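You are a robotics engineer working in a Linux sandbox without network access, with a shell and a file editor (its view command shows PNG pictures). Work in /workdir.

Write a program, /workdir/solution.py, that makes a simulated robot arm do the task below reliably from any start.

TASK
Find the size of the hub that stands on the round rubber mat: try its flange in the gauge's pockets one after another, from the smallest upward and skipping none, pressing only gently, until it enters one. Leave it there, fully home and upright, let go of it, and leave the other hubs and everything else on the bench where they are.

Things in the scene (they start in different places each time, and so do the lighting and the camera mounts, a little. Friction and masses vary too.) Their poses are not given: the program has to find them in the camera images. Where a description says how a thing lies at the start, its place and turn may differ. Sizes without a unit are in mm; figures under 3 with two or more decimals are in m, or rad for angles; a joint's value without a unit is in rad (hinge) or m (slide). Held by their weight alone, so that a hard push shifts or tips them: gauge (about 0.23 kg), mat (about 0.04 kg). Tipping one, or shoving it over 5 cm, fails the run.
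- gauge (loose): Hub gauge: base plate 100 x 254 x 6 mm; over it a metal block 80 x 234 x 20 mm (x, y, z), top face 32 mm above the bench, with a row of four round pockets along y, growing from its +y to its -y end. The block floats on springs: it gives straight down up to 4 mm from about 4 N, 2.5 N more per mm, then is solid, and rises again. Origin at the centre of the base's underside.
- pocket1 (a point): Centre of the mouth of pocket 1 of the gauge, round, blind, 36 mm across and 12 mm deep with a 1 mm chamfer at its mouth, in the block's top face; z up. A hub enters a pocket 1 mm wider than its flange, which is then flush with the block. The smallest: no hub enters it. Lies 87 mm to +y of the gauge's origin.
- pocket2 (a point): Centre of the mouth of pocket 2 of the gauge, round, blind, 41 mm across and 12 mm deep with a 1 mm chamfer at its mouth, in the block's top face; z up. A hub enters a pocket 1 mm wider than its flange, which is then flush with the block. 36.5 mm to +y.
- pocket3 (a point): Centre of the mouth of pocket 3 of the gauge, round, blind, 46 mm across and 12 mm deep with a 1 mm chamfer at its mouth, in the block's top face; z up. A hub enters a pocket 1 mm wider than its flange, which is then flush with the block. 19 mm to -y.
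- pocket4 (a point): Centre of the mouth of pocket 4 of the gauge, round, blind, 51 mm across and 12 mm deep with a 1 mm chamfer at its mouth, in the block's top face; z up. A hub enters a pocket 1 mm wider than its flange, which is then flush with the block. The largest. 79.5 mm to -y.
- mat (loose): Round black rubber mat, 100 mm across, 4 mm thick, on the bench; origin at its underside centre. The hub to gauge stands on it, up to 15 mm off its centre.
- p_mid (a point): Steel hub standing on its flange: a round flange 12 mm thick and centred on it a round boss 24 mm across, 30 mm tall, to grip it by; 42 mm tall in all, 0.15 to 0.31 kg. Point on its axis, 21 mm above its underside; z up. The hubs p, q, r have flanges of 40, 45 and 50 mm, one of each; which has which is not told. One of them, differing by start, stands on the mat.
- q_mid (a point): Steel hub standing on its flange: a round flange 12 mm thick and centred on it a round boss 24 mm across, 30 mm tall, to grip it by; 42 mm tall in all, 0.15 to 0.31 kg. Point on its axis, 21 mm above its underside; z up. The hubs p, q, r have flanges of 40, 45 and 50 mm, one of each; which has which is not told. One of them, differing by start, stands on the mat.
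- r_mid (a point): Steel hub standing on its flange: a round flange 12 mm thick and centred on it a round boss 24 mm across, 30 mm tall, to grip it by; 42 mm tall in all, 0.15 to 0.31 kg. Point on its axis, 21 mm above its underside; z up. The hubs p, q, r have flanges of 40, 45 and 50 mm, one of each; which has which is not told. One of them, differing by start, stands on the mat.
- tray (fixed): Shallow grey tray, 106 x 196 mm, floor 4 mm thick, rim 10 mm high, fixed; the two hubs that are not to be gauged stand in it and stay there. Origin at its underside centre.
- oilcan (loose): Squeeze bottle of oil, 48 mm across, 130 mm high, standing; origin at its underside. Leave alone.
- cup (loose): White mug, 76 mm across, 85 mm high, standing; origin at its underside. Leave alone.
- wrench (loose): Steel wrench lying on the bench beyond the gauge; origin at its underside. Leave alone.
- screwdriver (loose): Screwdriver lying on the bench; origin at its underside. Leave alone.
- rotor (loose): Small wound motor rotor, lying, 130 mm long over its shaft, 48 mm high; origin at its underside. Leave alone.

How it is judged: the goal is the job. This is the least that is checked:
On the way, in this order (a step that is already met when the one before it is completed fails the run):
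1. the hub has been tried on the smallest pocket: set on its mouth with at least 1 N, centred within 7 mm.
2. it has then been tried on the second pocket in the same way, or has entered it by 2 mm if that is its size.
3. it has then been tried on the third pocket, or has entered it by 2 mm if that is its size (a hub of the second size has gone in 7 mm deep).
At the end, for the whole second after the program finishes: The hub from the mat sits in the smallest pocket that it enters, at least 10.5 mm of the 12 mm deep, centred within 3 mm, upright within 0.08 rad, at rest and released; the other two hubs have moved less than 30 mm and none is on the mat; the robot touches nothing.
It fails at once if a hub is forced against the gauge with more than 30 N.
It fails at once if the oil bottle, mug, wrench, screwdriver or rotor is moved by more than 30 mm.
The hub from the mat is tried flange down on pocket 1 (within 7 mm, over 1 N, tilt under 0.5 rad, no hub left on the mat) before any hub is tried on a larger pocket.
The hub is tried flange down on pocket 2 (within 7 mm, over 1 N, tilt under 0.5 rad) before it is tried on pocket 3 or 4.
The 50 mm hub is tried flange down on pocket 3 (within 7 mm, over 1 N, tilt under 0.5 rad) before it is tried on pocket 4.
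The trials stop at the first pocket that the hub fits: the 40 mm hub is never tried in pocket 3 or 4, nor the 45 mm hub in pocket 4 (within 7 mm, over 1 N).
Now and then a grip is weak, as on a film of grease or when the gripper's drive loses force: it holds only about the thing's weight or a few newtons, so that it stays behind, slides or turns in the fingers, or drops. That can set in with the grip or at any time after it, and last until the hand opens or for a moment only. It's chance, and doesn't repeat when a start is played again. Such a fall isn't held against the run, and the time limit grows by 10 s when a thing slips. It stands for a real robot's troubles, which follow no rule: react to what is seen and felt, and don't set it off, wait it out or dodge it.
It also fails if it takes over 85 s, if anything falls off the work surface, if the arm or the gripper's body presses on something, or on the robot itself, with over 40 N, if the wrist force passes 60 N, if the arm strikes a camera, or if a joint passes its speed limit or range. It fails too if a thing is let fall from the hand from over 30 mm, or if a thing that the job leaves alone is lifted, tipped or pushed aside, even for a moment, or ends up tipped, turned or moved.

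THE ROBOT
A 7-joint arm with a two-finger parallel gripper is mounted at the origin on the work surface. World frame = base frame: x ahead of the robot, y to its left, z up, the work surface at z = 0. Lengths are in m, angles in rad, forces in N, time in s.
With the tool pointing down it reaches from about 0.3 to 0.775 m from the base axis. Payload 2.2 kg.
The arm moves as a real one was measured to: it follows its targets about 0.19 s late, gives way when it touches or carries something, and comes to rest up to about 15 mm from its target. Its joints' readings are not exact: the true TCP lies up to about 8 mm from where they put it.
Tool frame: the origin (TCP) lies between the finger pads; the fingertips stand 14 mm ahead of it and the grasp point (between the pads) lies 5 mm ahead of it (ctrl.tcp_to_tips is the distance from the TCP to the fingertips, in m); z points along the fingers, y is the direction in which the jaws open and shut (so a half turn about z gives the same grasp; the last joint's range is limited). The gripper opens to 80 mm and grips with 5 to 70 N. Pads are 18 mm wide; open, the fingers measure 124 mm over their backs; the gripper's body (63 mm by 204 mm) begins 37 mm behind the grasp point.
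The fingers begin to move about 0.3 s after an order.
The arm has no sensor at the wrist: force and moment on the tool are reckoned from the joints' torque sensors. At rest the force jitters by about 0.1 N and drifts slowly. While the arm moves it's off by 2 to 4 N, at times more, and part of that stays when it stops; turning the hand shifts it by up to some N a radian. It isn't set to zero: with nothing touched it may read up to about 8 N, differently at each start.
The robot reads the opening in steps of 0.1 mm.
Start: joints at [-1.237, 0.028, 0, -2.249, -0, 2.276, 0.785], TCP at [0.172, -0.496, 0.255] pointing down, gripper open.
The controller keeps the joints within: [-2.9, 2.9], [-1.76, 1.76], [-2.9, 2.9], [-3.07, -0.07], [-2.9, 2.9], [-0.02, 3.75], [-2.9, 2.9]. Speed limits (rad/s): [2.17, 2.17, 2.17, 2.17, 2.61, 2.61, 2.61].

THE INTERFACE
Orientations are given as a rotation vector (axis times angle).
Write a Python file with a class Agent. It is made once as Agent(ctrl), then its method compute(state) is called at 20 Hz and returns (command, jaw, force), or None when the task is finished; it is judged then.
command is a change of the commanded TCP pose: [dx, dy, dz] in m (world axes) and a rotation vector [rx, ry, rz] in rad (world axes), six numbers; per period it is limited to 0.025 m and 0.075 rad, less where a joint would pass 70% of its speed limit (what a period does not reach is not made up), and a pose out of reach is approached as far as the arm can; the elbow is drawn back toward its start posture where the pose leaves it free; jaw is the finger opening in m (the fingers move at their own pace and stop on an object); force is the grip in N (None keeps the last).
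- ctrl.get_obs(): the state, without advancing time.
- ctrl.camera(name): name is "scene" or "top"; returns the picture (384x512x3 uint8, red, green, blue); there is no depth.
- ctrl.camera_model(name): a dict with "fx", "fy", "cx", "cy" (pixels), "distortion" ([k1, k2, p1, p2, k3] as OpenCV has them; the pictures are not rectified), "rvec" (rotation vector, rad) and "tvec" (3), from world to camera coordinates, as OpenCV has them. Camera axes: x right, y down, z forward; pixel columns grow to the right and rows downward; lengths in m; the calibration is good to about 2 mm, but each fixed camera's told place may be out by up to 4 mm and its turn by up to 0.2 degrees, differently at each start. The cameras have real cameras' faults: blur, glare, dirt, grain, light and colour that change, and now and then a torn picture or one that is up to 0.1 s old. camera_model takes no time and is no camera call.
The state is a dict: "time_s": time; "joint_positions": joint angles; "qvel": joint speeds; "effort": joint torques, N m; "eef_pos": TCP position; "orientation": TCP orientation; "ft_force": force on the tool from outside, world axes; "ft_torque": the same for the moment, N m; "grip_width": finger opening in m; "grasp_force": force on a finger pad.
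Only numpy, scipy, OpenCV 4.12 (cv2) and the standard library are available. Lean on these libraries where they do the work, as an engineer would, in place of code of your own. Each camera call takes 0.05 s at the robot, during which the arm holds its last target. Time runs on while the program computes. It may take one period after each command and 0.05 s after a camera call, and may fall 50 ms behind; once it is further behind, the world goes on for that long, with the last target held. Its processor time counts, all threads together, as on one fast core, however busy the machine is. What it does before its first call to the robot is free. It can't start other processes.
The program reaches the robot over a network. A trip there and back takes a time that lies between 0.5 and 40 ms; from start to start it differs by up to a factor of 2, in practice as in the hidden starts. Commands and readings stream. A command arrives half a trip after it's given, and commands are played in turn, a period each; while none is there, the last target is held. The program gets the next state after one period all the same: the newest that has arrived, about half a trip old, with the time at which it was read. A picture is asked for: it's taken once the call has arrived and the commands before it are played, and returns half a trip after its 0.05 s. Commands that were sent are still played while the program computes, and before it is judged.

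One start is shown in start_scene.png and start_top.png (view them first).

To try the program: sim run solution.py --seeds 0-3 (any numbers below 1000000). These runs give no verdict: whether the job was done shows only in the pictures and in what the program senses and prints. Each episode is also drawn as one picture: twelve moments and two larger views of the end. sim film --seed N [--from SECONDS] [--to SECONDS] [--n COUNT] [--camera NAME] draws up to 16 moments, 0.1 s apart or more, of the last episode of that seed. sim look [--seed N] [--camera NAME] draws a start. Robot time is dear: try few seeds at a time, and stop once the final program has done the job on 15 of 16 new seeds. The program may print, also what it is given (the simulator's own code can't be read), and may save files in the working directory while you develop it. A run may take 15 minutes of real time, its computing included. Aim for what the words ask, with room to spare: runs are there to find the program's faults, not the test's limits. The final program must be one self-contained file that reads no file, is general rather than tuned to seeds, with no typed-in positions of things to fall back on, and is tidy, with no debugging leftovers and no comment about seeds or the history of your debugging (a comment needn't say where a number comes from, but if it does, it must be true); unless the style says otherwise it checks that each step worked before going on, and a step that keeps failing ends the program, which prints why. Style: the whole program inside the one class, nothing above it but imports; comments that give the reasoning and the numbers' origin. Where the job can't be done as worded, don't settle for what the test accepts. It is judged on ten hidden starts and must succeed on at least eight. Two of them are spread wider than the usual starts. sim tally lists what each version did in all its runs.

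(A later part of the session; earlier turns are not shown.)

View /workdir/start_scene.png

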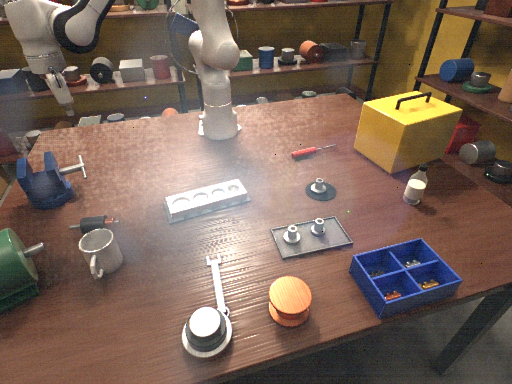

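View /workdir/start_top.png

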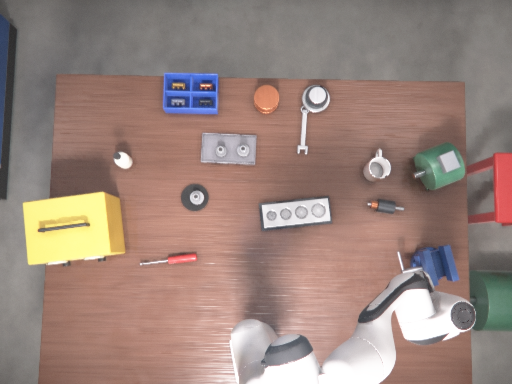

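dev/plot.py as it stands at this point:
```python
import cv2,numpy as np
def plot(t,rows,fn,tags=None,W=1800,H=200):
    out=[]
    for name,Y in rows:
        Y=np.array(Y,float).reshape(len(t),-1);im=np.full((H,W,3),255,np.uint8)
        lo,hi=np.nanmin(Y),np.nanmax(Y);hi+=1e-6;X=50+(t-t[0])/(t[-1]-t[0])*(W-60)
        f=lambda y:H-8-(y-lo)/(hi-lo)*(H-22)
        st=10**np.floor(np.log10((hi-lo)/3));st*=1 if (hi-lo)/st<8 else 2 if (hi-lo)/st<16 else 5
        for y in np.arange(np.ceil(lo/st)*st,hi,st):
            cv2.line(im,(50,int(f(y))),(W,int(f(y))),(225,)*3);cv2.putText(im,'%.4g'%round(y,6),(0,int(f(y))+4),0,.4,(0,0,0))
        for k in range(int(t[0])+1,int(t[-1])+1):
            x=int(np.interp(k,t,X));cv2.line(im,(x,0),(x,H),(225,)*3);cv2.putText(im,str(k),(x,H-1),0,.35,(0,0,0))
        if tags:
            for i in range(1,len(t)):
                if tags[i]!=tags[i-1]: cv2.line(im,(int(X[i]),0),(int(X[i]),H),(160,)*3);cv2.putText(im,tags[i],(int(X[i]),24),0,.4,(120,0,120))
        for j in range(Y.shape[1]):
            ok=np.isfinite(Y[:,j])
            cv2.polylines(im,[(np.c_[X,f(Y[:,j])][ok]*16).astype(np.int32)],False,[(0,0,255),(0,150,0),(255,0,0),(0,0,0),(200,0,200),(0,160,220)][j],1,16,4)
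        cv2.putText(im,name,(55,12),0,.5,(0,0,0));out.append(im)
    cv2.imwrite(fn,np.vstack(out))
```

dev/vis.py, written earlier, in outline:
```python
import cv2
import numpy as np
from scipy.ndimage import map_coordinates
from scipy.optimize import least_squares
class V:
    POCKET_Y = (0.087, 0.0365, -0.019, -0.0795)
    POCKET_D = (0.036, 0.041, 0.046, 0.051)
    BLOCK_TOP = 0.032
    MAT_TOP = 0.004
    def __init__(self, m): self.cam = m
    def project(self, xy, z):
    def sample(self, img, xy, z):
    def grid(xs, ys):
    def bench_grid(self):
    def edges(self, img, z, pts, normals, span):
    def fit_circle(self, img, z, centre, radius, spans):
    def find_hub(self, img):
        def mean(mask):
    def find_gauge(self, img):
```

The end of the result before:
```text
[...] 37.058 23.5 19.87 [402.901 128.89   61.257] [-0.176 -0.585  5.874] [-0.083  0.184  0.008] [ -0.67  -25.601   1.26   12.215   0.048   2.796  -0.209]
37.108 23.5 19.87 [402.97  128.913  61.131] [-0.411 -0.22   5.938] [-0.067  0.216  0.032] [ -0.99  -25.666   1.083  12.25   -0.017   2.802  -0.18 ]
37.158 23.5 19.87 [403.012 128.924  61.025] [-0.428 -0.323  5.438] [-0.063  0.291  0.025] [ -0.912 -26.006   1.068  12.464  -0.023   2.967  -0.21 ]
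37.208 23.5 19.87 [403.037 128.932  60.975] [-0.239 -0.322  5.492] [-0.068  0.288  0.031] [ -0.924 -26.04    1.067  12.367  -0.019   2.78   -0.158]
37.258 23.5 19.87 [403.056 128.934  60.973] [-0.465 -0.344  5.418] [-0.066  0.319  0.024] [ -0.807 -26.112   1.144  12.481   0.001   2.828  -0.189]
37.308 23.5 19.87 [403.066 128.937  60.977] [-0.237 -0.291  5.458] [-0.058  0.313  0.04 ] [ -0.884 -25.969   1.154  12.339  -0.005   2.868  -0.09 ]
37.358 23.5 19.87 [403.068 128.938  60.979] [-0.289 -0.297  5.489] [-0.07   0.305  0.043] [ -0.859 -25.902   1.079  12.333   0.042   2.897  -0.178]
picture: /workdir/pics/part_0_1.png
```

```bash
cd /workdir; cat > dev/kin.py <<'E'
import numpy as np
from scipy.spatial.transform import Rotation as Rot
DH=[(0,.333,0),(0,0,-1),(0,.316,1),(.0825,0,1),(-.0825,.384,-1),(0,0,1),(.088,0,1)]
def fk(q):
    T=np.eye(4);Z=[];O=[]
    for (a,d,al),t in zip(DH,q):
        ca,sa=np.cos(al*np.pi/2),np.sin(al*np.pi/2);c,s=np.cos(t),np.sin(t)
        T=T@np.array([[c,-s,0,a],[s*ca,c*ca,-sa,-sa*d],[s*sa,c*sa,ca,ca*d],[0,0,0,1]]);Z.append(T[:3,2]);O.append(T[:3,3])
    p=T[:3,3]+T[:3,2]*.2104;Z=np.array(Z)
    return p,T[:3,:3]@Rot.from_euler('z',-np.pi/4).as_matrix(),np.vstack([np.cross(Z,p-np.array(O)).T,Z.T])
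E
cat > dev/a2.py <<'E'
import pickle,sys,numpy as np
from plot import plot
from kin import *
np.set_printoptions(precision=4,suppress=True,linewidth=200)
L=pickle.load(open('logs/p1.pkl','rb'))
for x in L[::200]: print(fk(x['joint_positions'])[0]-x['eef_pos'],x['joint_positions'])
q0=L[0]['joint_positions'];qc=q0.copy();QC=[]
for x in L:
    for _ in range(3):
        p,R,J=fk(qc);e=np.r_[x['cmd']-p,(Rot.from_rotvec(x['cR'])*Rot.from_matrix(R).inv()).as_rotvec()]
        Jp=np.linalg.pinv(J);qc=qc+Jp@e+(np.eye(7)-Jp@J)@(q0-qc)*float(sys.argv[1])
    QC.append(qc)
QC=np.array(QC);Q=np.array([x['joint_positions'] for x in L]);t=np.array([x['time_s'] for x in L]);tg=[x['tag'] for x in L]
pickle.dump((t,Q,QC),open('logs/q.pkl','wb'))
s=(t>6)&(t<22.2);i=np.argmax(t>8)
plot(t[s],[('q%d'%(j+1),np.c_[Q[s,j]-Q[i,j],QC[s,j]-QC[i,j]]*1e3) for j in range(7)],'pics/a0.png',list(np.array(tg)[s]),H=170)
plot(t,[('q%d'%(j+1),np.c_[Q[:,j],QC[:,j]]*1e3) for j in (2,4)]+[('e%d'%(j+1),np.clip((QC[:,j]-Q[:,j])*1e3,-25,25)) for j in range(7)],'pics/a1.png',tg,H=140)
print(QC[i]-Q[i])
E
python3 dev/a2.py .03
```

View /workdir/pics/a0.png

View /workdir/pics/a1.png

```text
[-0.      0.     -0.0048] [-1.2371  0.0288  0.0001 -2.2494  0.      2.2764  0.7854]
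[-0.     -0.0001 -0.0048] [ 0.6513  0.3803  0.0573 -2.2679 -0.0593  2.6327  1.547 ]
[-0.     -0.0001 -0.0048] [ 0.6926  0.3746  0.0108 -2.2745 -0.0266  2.6327  1.5121]
[-0.0001 -0.0001 -0.0048] [ 0.6077  0.3185 -0.0349 -2.3999 -0.0071  2.6885  1.3716]
[-0.     -0.     -0.0048] [ 0.3324  0.2619 -0.0197 -2.6208  0.0116  2.8815  1.0968]
[-0.3896  0.026   0.3745  0.0042 -0.2638 -0.044   0.1784]
```

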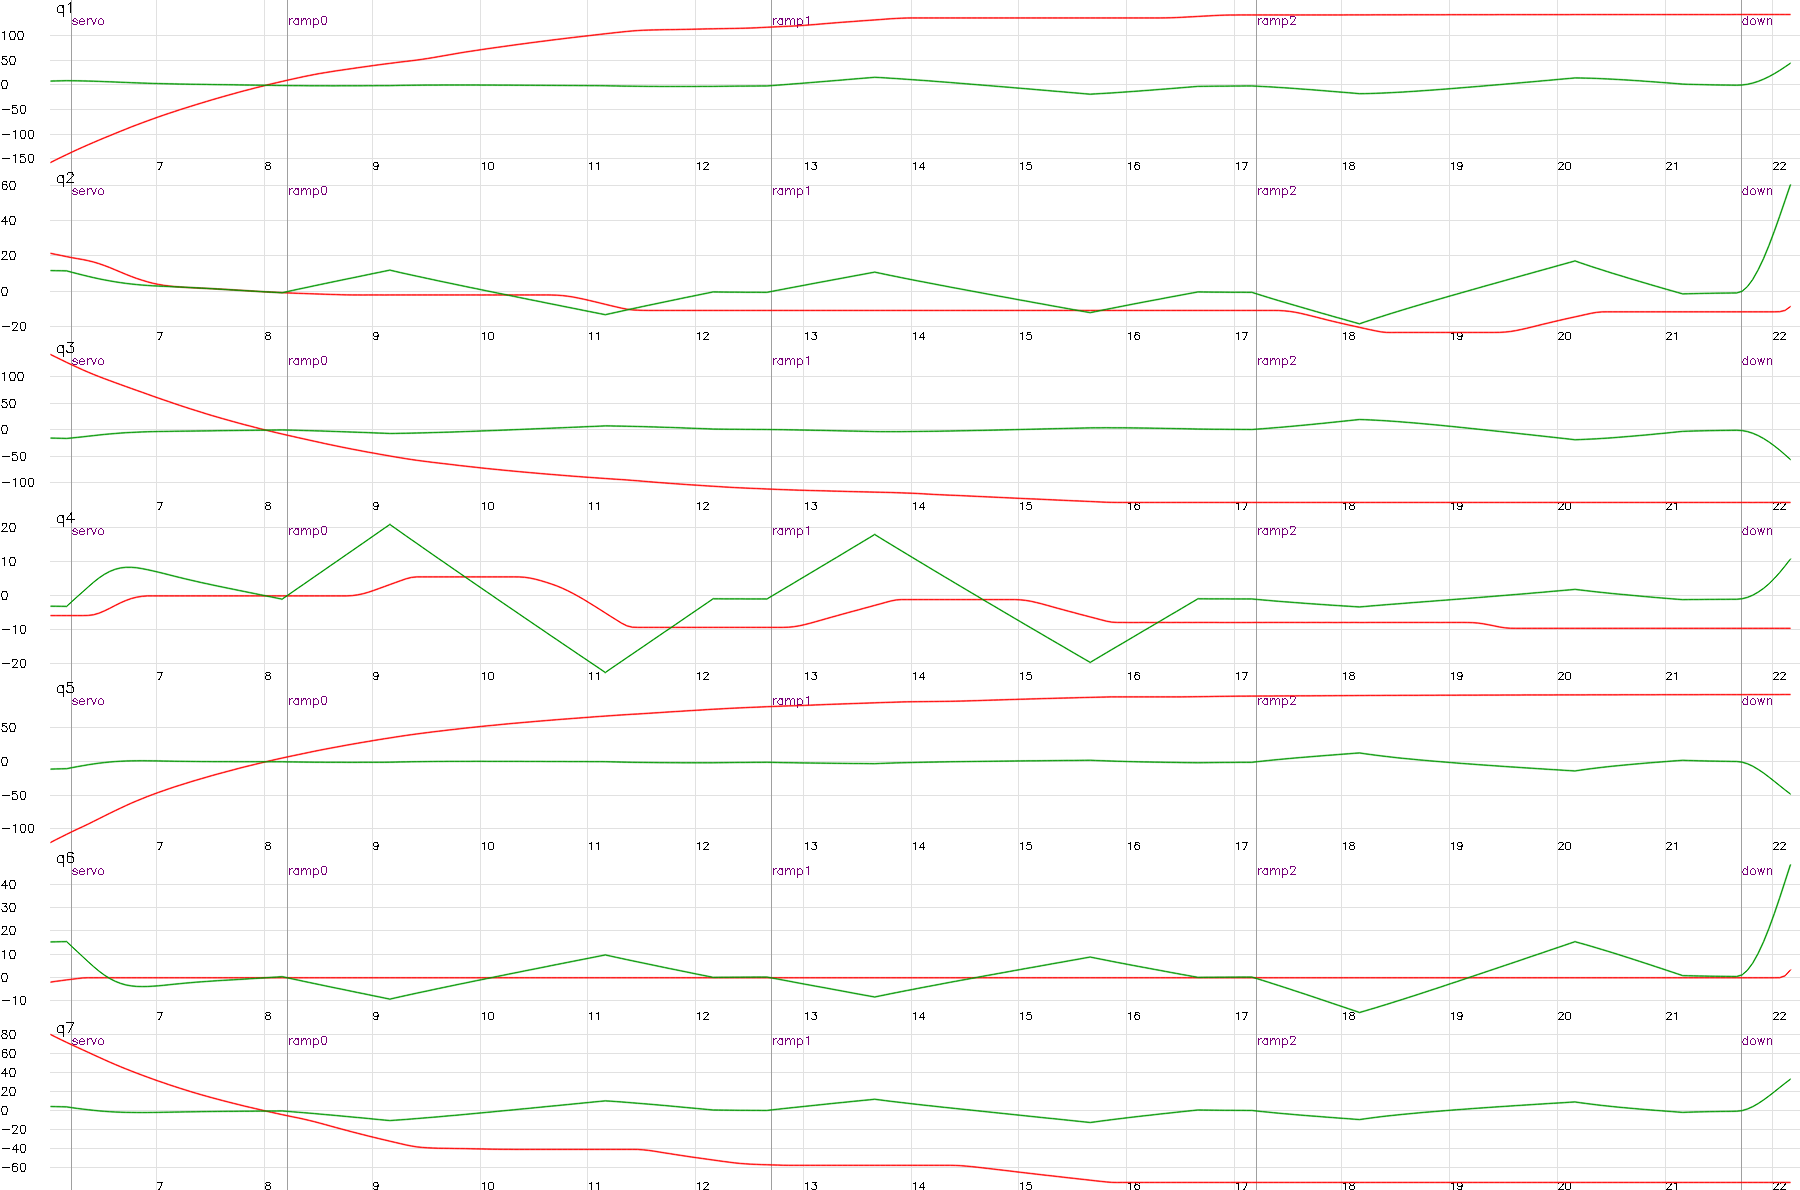

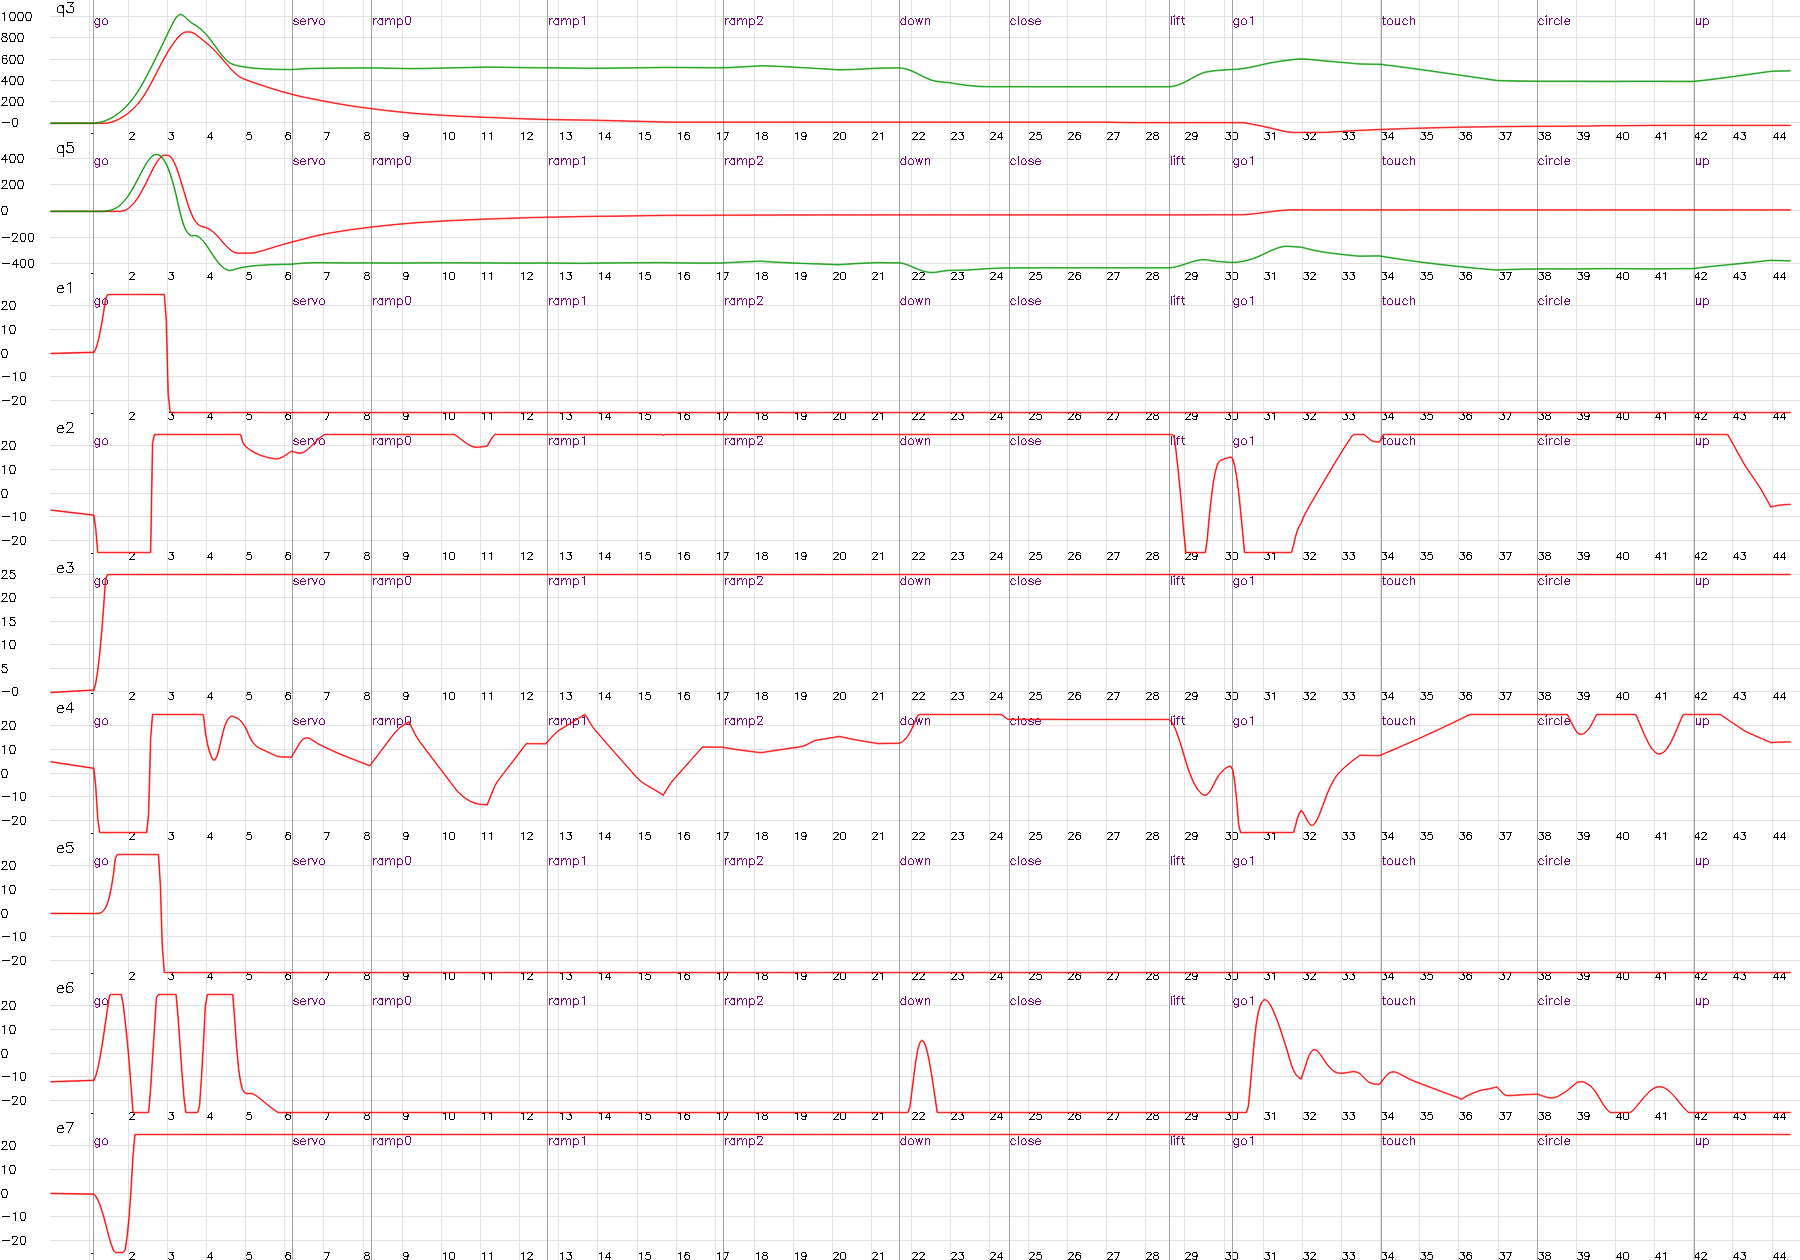

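```bash
cd /workdir; sed -i 's/\.2104/.2056/' dev/kin.py; cat > dev/a2.py <<'E'
import pickle,sys,numpy as np
from plot import plot
from kin import *
np.set_printoptions(precision=4,suppress=True,linewidth=200)
L=pickle.load(open('logs/p1.pkl','rb'))
Q=np.array([x['joint_positions'] for x in L]);t=np.array([x['time_s'] for x in L]);tg=[x['tag'] for x in L]
def sim(k):
  qc=Q[0].copy();QC=[]
  for x in L:
    for it in range(2):
        p,R,J=fk(qc);e=np.r_[x['cmd']-p,(Rot.from_rotvec(x['cR'])*Rot.from_matrix(R).inv()).as_rotvec()]
        Jp=np.linalg.pinv(J);qc=qc+Jp@e
        if it==0: qc=qc+(np.eye(7)-Jp@J)[:,2]*(-qc[2])*k
    QC.append(qc)
  return np.array(QC)
best=None
for k in (.04,.045,.05,.055,.06,.07):
    QC=sim(k);e=np.std((QC[:-4,2]-Q[4:,2])[:200]);print(k,e)
    if best is None or e<best[0]:best=(e,QC)
QC=best[1]
pickle.dump((t,Q,QC),open('logs/q.pkl','wb'))
V=np.gradient(Q,axis=0)/.05
for d in (1,2,3,4):
  for j in range(7):
    e=QC[:-d,j]-Q[d:,j];v=V[d:,j];s=(abs(v)>.004)&(t[d:]<27)&(t[d:]>5.5)
    A=np.c_[v,np.sign(v),v*0+1][s];c=np.linalg.lstsq(A,e[s],rcond=None)[0];print(d,j+1,c,np.std(A@c-e[s])*1e3)
plot(t[2:],[('e%d'%(j+1),np.c_[np.clip((QC[:-2,j]-Q[2:,j]-.1*V[2:,j])*1e3,-35,35),np.clip(V[2:,j]*300,-5,5)]) for j in range(7)],'pics/a1.png',tg[2:],H=180)
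E
python3 dev/a2.py
```

View /workdir/pics/a1.png

```text
0.04 0.040325842187414085
0.045 0.04562628150778659
0.05 0.05368430582719477
0.055 0.06266563338916432
0.06 0.07173436996371912
0.07 0.08892852296492554
1 1 [ 0.2052 -0.0085 -0.0085] 9.990601025679744
1 2 [ 0.2197  0.0129 -0.0018] 6.239934862577042
1 3 [ 0.1593 -0.008   0.008 ] 9.134460197517726
1 4 [ 0.5496  0.0081 -0.0044] 5.533906116230516
1 5 [0.1304 0.0026 0.0026] 6.943265628500516
1 6 [0.2036 0.0071 0.0071] 8.175745966802449
1 7 [ 0.0889  0.0057 -0.0057] 6.25712021112349
2 1 [ 0.1732 -0.0088 -0.0088] 10.148343205706531
2 2 [ 0.1845  0.0125 -0.0021] 5.314251660996551
2 3 [ 0.1264 -0.0082  0.0082] 9.313550609821126
2 4 [ 0.5237  0.0078 -0.0045] 5.28783759419636
2 5 [0.0953 0.0025 0.0025] 7.048471551604682
2 6 [0.1695 0.0069 0.0069] 6.147556087406936
2 7 [ 0.055   0.0055 -0.0055] 6.284361672146501
3 1 [ 0.141 -0.009 -0.009] 10.30315195042698
3 2 [ 0.1442  0.0121 -0.0023] 4.897224423619425
3 3 [ 0.093  -0.0084  0.0084] 9.494062701544918
3 4 [ 0.4919  0.0074 -0.0045] 5.173226491126624
3 5 [0.0597 0.0023 0.0023] 7.16005004264748
3 6 [0.1316 0.0067 0.0067] 4.480613589046758
3 7 [ 0.0213  0.0054 -0.0054] 6.312445709041026
4 1 [ 0.1086 -0.0093 -0.0093] 10.45387273921431
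4 2 [ 0.0998  0.0118 -0.0026] 4.915154541435531
4 3 [ 0.0592 -0.0086  0.0086] 9.675762644349938
4 4 [ 0.4546  0.0071 -0.0045] 5.1567824053525255
4 5 [0.0237 0.0022 0.0022] 7.277584431443807
4 6 [0.0903 0.0066 0.0066] 3.2701086096925516
4 7 [-0.012   0.0052 -0.0052] 6.338039387115127
```

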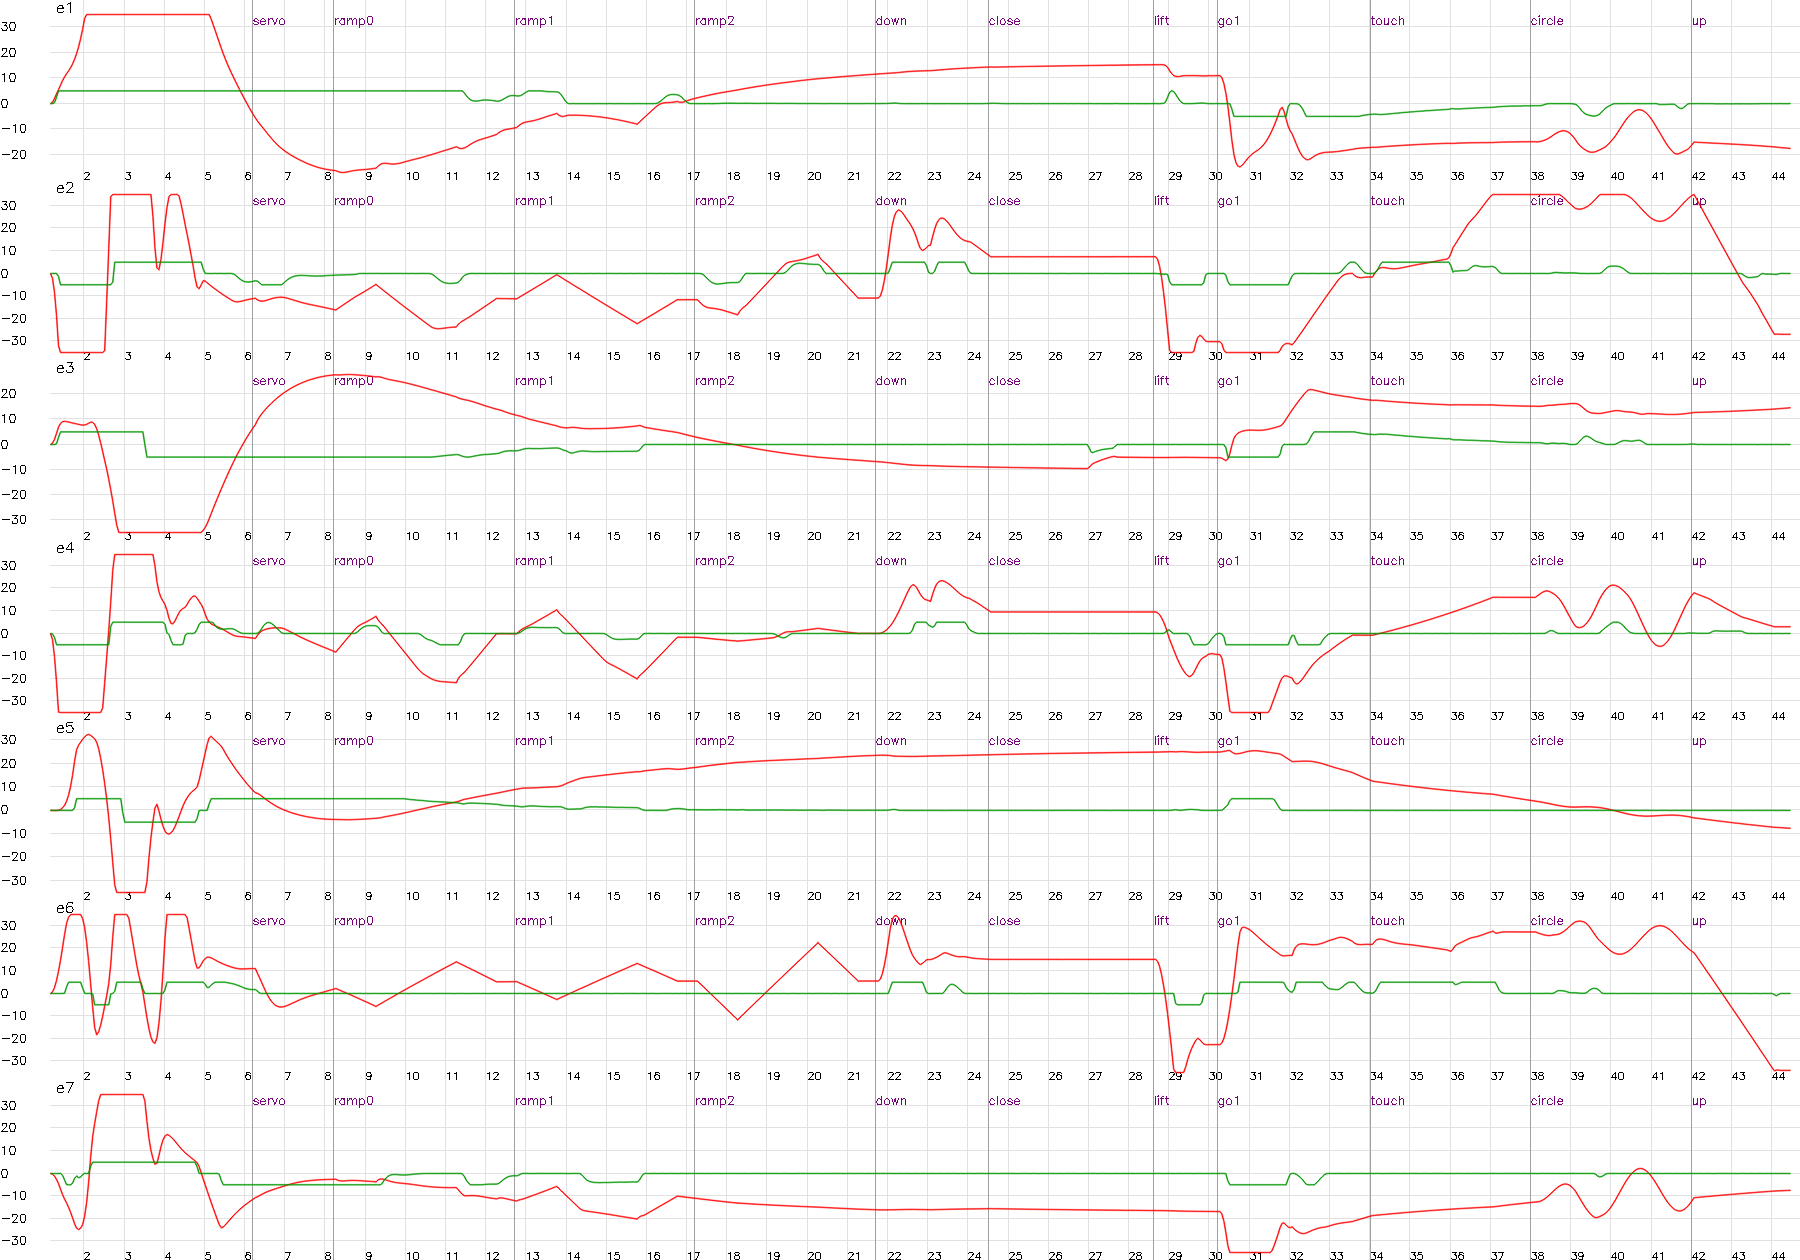

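```bash
cd /workdir; cat > dev/model.py <<'E'
# my own rough arm model (linearised): joint + Cartesian springs, dampers, joint friction, delay
import pickle,numpy as np
from kin import *
class Arm:
    def __init__(s,q,par,mu=0):
        _,_,J=fk(q);s.J=J;s.Jp=np.linalg.pinv(J)
        kx,kq,dx,dq,s.delay=par[:5];s.F=np.array(par[5:12])
        s.K=J.T@np.diag([750*kx]*3+[15*kx]*3)@J+kq*np.diag([40,30,50,25,35,25,10.])
        s.D=J.T@np.diag([37*dx]*3+[2*dx]*3)@J+dq*np.diag([4,6,5,5,3,2,1.])
        s.M=np.diag([.5,.6,.5,.5,.15,.15,.1])+J[:3].T@J[:3]*3
        s.q=np.zeros(7);s.v=np.zeros(7);s.f=np.zeros(7);s.h=[np.zeros(7)]*10;s.mu=mu;s.fc=np.zeros(2);s.bias=np.zeros(7)
        s.dt=.0125;s.Ai=np.linalg.inv(s.M/s.dt+s.D+s.K*s.dt);s.Jc=J[:2];s.W=s.Ai@s.Jc.T;s.wc=np.linalg.eigvalsh(s.Jc@s.W).max()
    def step(s,c):
        s.h=s.h[1:]+[s.Jp@c]
        for k in range(4):
            u=8+(k+1)/4-s.delay/.05;i=min(int(u),8);qd=s.h[i]+(s.h[i+1]-s.h[i])*(u-i)
            v=s.Ai@(s.M@s.v/s.dt+s.K@(qd-s.q)+s.bias+s.f)+s.W@s.fc
            for it in range(4):
                for j in range(7):
                    n=min(max(s.f[j]-v[j]/s.Ai[j,j],-s.F[j]),s.F[j]);v=v+s.Ai[j]*(n-s.f[j]);s.f[j]=n
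                if s.mu:
                    n=s.fc-s.Jc@v/s.wc;n*=min(1,s.mu/(np.hypot(*n)+1e-9));v=v+s.W@(n-s.fc);s.fc=n
            s.v=v;s.q=s.q+v*s.dt
        return s.J@s.q
if __name__=='__main__':
    from scipy.optimize import least_squares
    from plot import plot
    L=[x for x in pickle.load(open('logs/p1.pkl','rb')) if 8.2<x['time_s']<24.4]
    R0=Rot.from_rotvec(L[0]['cR']);p0=L[0]['cmd']
    C=np.array([np.r_[x['cmd']-p0,0,0,0] for x in L]);P=np.array([np.r_[x['eef_pos']-p0,(Rot.from_rotvec(x['orientation'])*R0.inv()).as_rotvec()] for x in L])
    def run(par):
        a=Arm(L[150]['joint_positions'],par);a.bias=par[12:19];a.q=a.Jp@P[0]
        return np.array([P[0]]+[a.step(c) for c in C[:-1]])
    x0=np.r_[1,1,1,1,.06,[.6]*7,[0]*7]
    r=least_squares(lambda p:np.r_[((run(p)-P)*[1e3,1e3,1e3,100,100,100])[60:].ravel(),(p-x0)*3],x0,diff_step=None,x_scale=.1,max_nfev=25,bounds=([.1]*4+[.0]+[0]*7+[-5]*7,5))
    print(np.round(r.x,3).tolist(),np.std(r.fun));S=run(r.x)
    plot(np.array([x['time_s'] for x in L]),[(str(j),np.clip(np.c_[P[:,j],S[:,j],C[:,j]]*1e3,-25,25)) for j in range(6)],'pics/a0.png',H=160)
E
time python3 dev/model.py
```

View /workdir/pics/a0.png

```bash
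cd /workdir; cat > dev/lay.py <<'E'
import pickle,glob,cv2,numpy as np
from vis import V
L=[]
for f in sorted(glob.glob('data/g*.pkl')):
    d=pickle.load(open(f,'rb'));v=V(d['m']['top'])
    img=np.mean(np.sort(np.array(d['top']),0)[1:-1],0).astype(np.float32)
    xy=v.grid(np.arange(.82,.22,-.003),np.arange(.66,-.6,-.003))
    o=np.clip(v.sample(img,xy,0.0),0,255).astype(np.uint8)[...,::-1].copy()
    for c in (v.find_hub(img)[0],v.find_gauge(img)[3]):
        cv2.circle(o,(int((.66-c[1])/.003),int((.82-c[0])/.003)),35,(0,255,0))
    L.append(o)
cv2.imwrite('pics/h.png',np.vstack([np.hstack(L[i:i+4]) for i in range(0,20,4)]))
E
python3 dev/lay.py
```

View /workdir/pics/h.png

```text
[0.571, 1.167, 0.747, 1.063, 0.103, 0.213, 1.217, 1.06, 0.919, 0.6, 0.992, 0.6, -0.372, 1.091, -0.341, -1.018, 0.0, -0.332, -0.0] 0.4046619070146867

real	0m25.197s
user	0m32.247s
sys	0m0.192s
```

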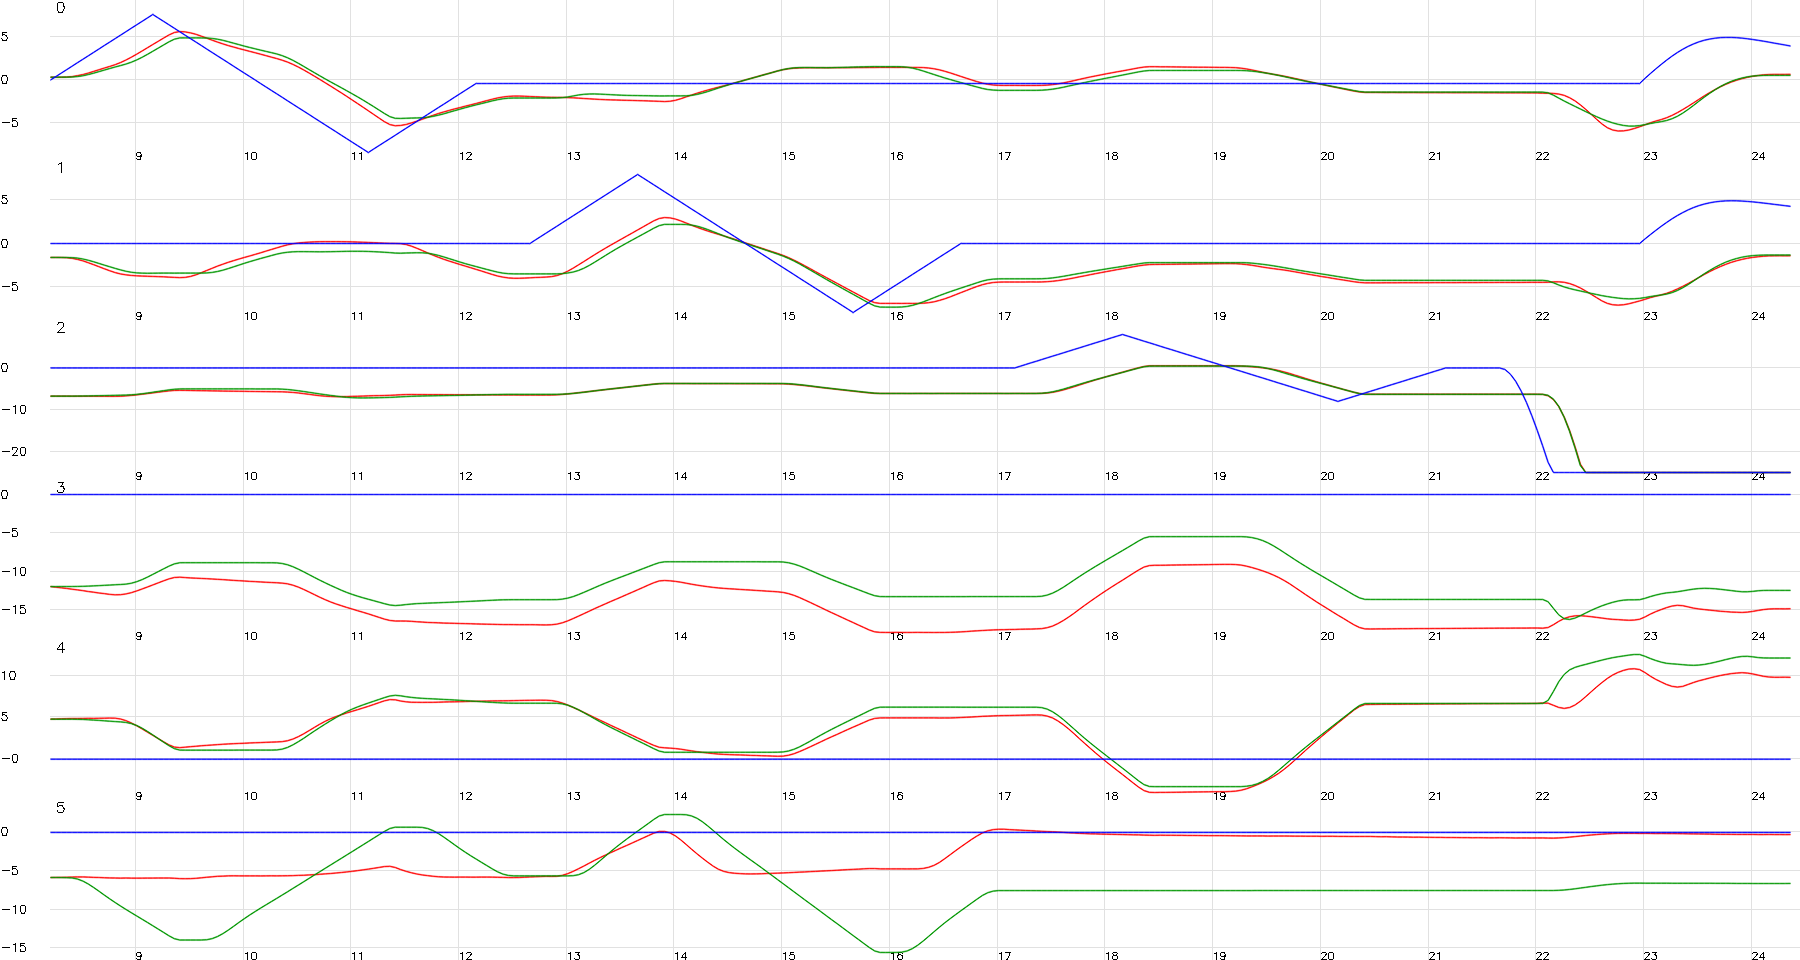

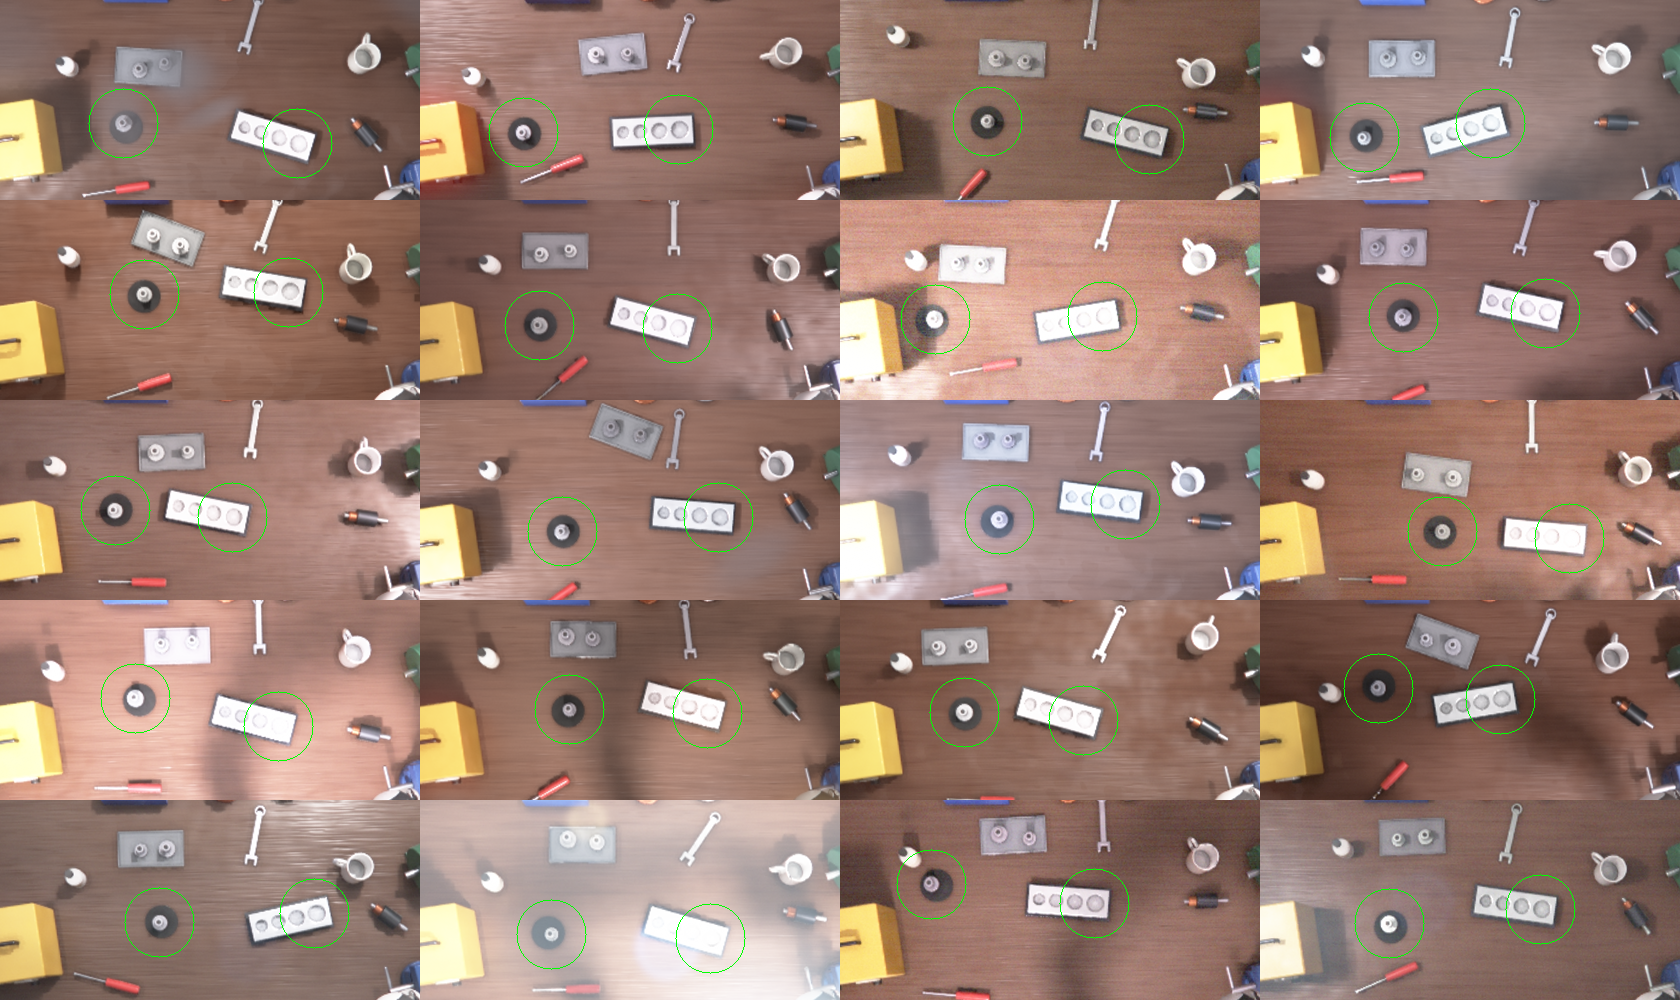

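```bash
cd /workdir; cat > dev/tune.py <<'E'
from model import *
import itertools,cv2
from multiprocessing import Pool
par=[0.571, 1.167, 0.747, 1.063, 0.103, 0.5, 1.217, 1.06, 0.919, 0.6, 0.992, 0.6]
q=np.array([0.1,0.35,0,-2.3,0,2.65,-.5])
def spiral(v,pitch=.002,R=.007):
    a=0;out=[]
    while True:
        r=pitch*a/2/np.pi
        if r>R:return np.array(out)
        out.append([r*np.cos(a),r*np.sin(a)]);a+=v*.05/max(np.hypot(r,pitch/6.28),.0022)
def run(c,delay,fs,ret=False):
    v,kp,ki,ff,lead=c
    p=np.array(par);p[4]=delay;p[5:]*=fs;a=Arm(q,p,1.8*fs);a.bias=a.J.T@np.array([1,-1,0,0,0,0.])
    S=spiral(v);x=np.zeros(6);I=np.zeros(2);X=[];Iz=0
    for i in range(len(S)-1):
        e=S[max(i-4,0)]-x[:2];I+=ki*e;j=min(i+lead,len(S)-2);d=S[j+1]-S[j];Iz-=.2*x[2]
        u=S[i]+kp*e+I+ff*d/np.hypot(*d)
        x=a.step(np.r_[u,Iz-x[2],0,0,0]);X.append(x[:2])
    X=np.array(X);Xd=np.vstack([X[:-1]*(1-k)+X[1:]*k for k in(0,.33,.66)])
    g=np.random.default_rng(0).uniform(-.006,.006,(800,2));g=g[np.hypot(*g.T)<.006]
    d=np.linalg.norm(g[:,None]-Xd,axis=2).min(1)
    if ret:return X,S
    return np.mean(d<.001),d.max()*1e3,np.sqrt(np.mean(np.sum((X[4:]-S[:len(X)-4])**2,1)))*1e3,len(S)*.05
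def f(c): return c,np.array([run(c,d,fs) for d,fs in((.09,1),(.12,.7),(.11,1.3))])
def settle(c):
    kp,ki,kn=c;o=[]
    for d,fs,b in((.09,1,[3,-2,3]),(.12,.7,[-3,-2,0]),(.11,1.3,[1,4,-3]),(.125,1,[-4,1,2])):
        p=np.array(par);p[4]=d;p[5:]*=fs;a=Arm(q,p);a.bias=a.J.T@np.r_[b,0,0,0];x=np.zeros(6);I=np.zeros(3);E=[]
        g=np.array([.003,.002,-.002])
        for i in range(50):
            e=g-x[:3];I+=ki*e+kn*np.clip(e/.0007,-1,1);x=a.step(np.r_[g+I+kp*e,0,0,0]);E.append(np.linalg.norm(e))
        o.append([max(E[14:20]),max(E[20:30]),max(E[30:])])
    return c,np.max(o,0)*1e3
if __name__=='__main__':
    np.set_printoptions(precision=2,suppress=True,linewidth=200)
    with Pool(4) as P:
        r=P.map(settle,list(itertools.product([0,.4,.7,1,1.4],[.1,.15,.22,.3,.4],[0,.0001,.0002])))
        for c,o in sorted(r,key=lambda r:r[1].sum())[:10]:print(c,o)
        r=P.map(f,list(itertools.product([.009,.014],[.4,.8,1.2],[.05,.12,.22],[.003,.0045,.006],[0,1])))
    for v in(.009,.014):
      for c,o in sorted([x for x in r if x[0][0]==v],key=lambda r:r[1][:,2].mean())[:6]:print(c,o.T.ravel())
E
OMP_NUM_THREADS=1 python3 dev/tune.py
```

```text
(1, 0.1, 0.0002) [1.45 1.35 1.26]
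(1, 0.15, 0) [1.91 1.22 1.15]
(1, 0.1, 0.0001) [2.3  1.24 0.81]
(0.7, 0.15, 0) [3.26 0.89 0.74]
(0.7, 0.15, 0.0001) [2.35 1.41 1.27]
(1, 0.15, 0.0001) [1.97 1.57 1.5 ]
(0.7, 0.1, 0.0002) [2.73 1.2  1.15]
(0.7, 0.1, 0.0001) [3.61 1.44 0.89]
(0.4, 0.15, 0) [3.93 1.41 0.74]
(0.4, 0.1, 0.0001) [4.3  1.75 0.49]
(0.009, 1.2, 0.05, 0.0045, 0) [0.69 0.87 0.66 2.94 2.24 3.62 1.84 1.02 2.35 9.4  9.4  9.4 ]
(0.009, 1.2, 0.22, 0.0045, 0) [0.61 0.79 0.62 2.79 2.39 2.69 1.95 1.08 2.24 9.4  9.4  9.4 ]
(0.009, 1.2, 0.05, 0.006, 0) [0.78 0.91 0.66 2.72 1.5  3.55 1.46 1.58 2.27 9.4  9.4  9.4 ]
(0.009, 1.2, 0.12, 0.0045, 0) [0.6  0.82 0.61 3.07 2.17 3.24 1.99 1.   2.39 9.4  9.4  9.4 ]
(0.009, 1.2, 0.22, 0.003, 0) [0.58 0.77 0.56 2.04 1.89 2.15 1.77 1.41 2.23 9.4  9.4  9.4 ]
(0.009, 1.2, 0.22, 0.0045, 1) [0.57 0.77 0.6  2.19 2.38 2.65 1.82 1.28 2.33 9.4  9.4  9.4 ]
(0.014, 1.2, 0.05, 0.0045, 0) [0.65 0.81 0.55 2.98 2.37 3.83 2.05 1.27 2.59 6.05 6.05 6.05]
(0.014, 1.2, 0.05, 0.006, 0) [0.67 0.84 0.54 2.89 2.86 3.9  1.89 1.94 2.5  6.05 6.05 6.05]
(0.014, 1.2, 0.12, 0.0045, 0) [0.57 0.78 0.52 2.72 2.29 4.42 2.21 1.27 2.88 6.05 6.05 6.05]
(0.014, 1.2, 0.05, 0.003, 0) [0.65 0.7  0.59 3.13 2.6  3.41 2.07 1.7  2.66 6.05 6.05 6.05]
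(0.014, 1.2, 0.12, 0.003, 0) [0.68 0.6  0.57 2.53 2.24 2.88 2.09 1.8  2.78 6.05 6.05 6.05]
(0.014, 1.2, 0.22, 0.0045, 0) [0.57 0.8  0.46 2.12 2.36 3.79 2.33 1.51 2.91 6.05 6.05 6.05]
```

```bash
cd /workdir; cat > dev/tune2.py <<'E'
from tune import *
def run2(c,delay,fs,ret=False,T=14):
    v,kd,kc,L,pred=c
    p=np.array(par);p[4]=delay;p[5:]*=fs;a=Arm(q,p,1.8*fs);a.bias=a.J.T@np.array([1,-1,0,0,0,0.])
    ax=np.arange(-.01,.0101,.0005);G=np.stack(np.meshgrid(ax,ax,indexing='ij'),-1)
    P=np.exp(-(G**2).sum(-1)/2/.003**2).astype(np.float32)
    x=np.zeros(6);X=[];Iz=0;xp=np.zeros(2);I=np.zeros(2);head=np.array([1.,0]);A=.005;U=np.zeros(2)
    for i in range(int(T*20)):
        vel=(x[:2]-xp)/.05;xp=x[:2].copy();Iz-=.2*x[2]
        P*=np.where(np.linalg.norm(G-xp,axis=-1)<.0011,.55,1)
        ah=xp+vel*pred;d=G-ah;r=np.linalg.norm(d,axis=-1)+1e-9
        sc=cv2.GaussianBlur(P,(0,0),1.2)*np.exp(-r/L)*(1.5+kc*(d@head)/r)*(r>.0008)
        t=G[np.unravel_index(sc.argmax(),sc.shape)];head=(t-ah)/np.linalg.norm(t-ah)
        I+=kd*(v*head-vel)*.05
        u=xp+I+A*head; I*=.9
        x=a.step(np.r_[u,Iz-x[2],0,0,0]);X.append(x[:2])
    return np.array(X)
def stat(X):
    g=np.random.default_rng(0).normal(0,.0025,(600,2));hit=np.linalg.norm(g[:,None]-X,axis=2)<.0011
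    t=np.where(hit.any(1),hit.argmax(1)*.05,99);return [np.mean(t<k) for k in(3,6,9.3,14)]+[np.percentile(np.linalg.norm(np.diff(X,axis=0),axis=1),90)*2e4]
cases=((.09,1),(.12,.7),(.11,1.3))
def f2(c): return c,np.array([stat(run2(c,d,fs)) for d,fs in cases])
if __name__=='__main__':
    np.set_printoptions(precision=2,suppress=True,linewidth=200)
    print('spiral',np.array([stat(run((.009,1.2,.05,.006,0),d,fs,True)[0]) for d,fs in cases]).T.ravel())
    with Pool(4) as P: r=P.map(f2,list(itertools.product([.009,.013],[2,4,7],[.3,1],[.004,.008],[.08,.16])))
    for c,o in sorted(r,key=lambda r:-r[1][:,1:4].mean())[:14]:print(c,o.T.ravel())
E
OMP_NUM_THREADS=1 python3 dev/tune2.py
```

```text
spiral [ 0.38  0.68  0.15  0.75  0.81  0.55  0.9   0.91  0.78  0.9   0.91  0.78 11.75 15.23 11.9 ]
(0.013, 2, 0.3, 0.008, 0.08) [   0.78    0.72    0.67    0.87    0.82    0.83    0.94    0.83    0.92    0.98    0.83    0.97   19.54 3068.24   14.03]
(0.013, 2, 0.3, 0.004, 0.08) [  0.73   0.7    0.63   0.89   0.78   0.85   0.94   0.81   0.91   0.98   0.86   0.95  17.68 263.12  13.91]
(0.013, 2, 0.3, 0.008, 0.16) [   0.63    0.77    0.66    0.82    0.82    0.82    0.9     0.82    0.92    0.96    0.82    0.97   16.92 3037.74   12.48]
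(0.013, 2, 1, 0.004, 0.16) [   0.67    0.69    0.59    0.85    0.78    0.81    0.92    0.79    0.94    0.97    0.79    0.96   19.77 1137.83   12.87]
(0.009, 2, 1, 0.004, 0.16) [   0.6     0.81    0.49    0.81    0.88    0.7     0.89    0.88    0.81    0.95    0.88    0.89   11.77 2086.79    8.41]
(0.013, 2, 1, 0.004, 0.08) [   0.76    0.66    0.69    0.87    0.7     0.86    0.94    0.73    0.91    0.97    0.73    0.96   19.54 2994.67   12.77]
(0.013, 2, 1, 0.008, 0.08) [  0.73   0.66   0.65   0.89   0.69   0.82   0.95   0.7    0.89   0.98   0.73   0.97  17.49 274.08  12.87]
(0.013, 2, 0.3, 0.004, 0.16) [  0.63   0.65   0.59   0.8    0.69   0.8    0.91   0.75   0.92   0.97   0.78   0.96  18.34 209.98  13.67]
(0.009, 2, 1, 0.004, 0.08) [   0.65    0.73    0.57    0.84    0.8     0.68    0.9     0.8     0.86    0.94    0.8     0.88   11.83 2170.91    8.14]
(0.013, 2, 1, 0.008, 0.16) [  0.7    0.6    0.64   0.85   0.71   0.81   0.91   0.72   0.87   0.95   0.73   0.95  20.07 226.05  12.95]
(0.009, 2, 0.3, 0.004, 0.08) [  0.57   0.75   0.52   0.82   0.82   0.65   0.86   0.87   0.8    0.92   0.88   0.86  11.69 202.12   8.36]
(0.009, 2, 0.3, 0.004, 0.16) [  0.59   0.64   0.54   0.78   0.76   0.67   0.89   0.78   0.83   0.96   0.84   0.88  11.01 142.65   8.28]
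(0.009, 2, 1, 0.008, 0.16) [  0.62   0.6    0.52   0.81   0.71   0.65   0.9    0.76   0.79   0.94   0.83   0.9   11.26 161.21   8.67]
(0.009, 2, 0.3, 0.008, 0.08) [  0.59   0.75   0.51   0.8    0.78   0.62   0.89   0.8    0.79   0.92   0.84   0.84  11.08 199.37   8.81]
```

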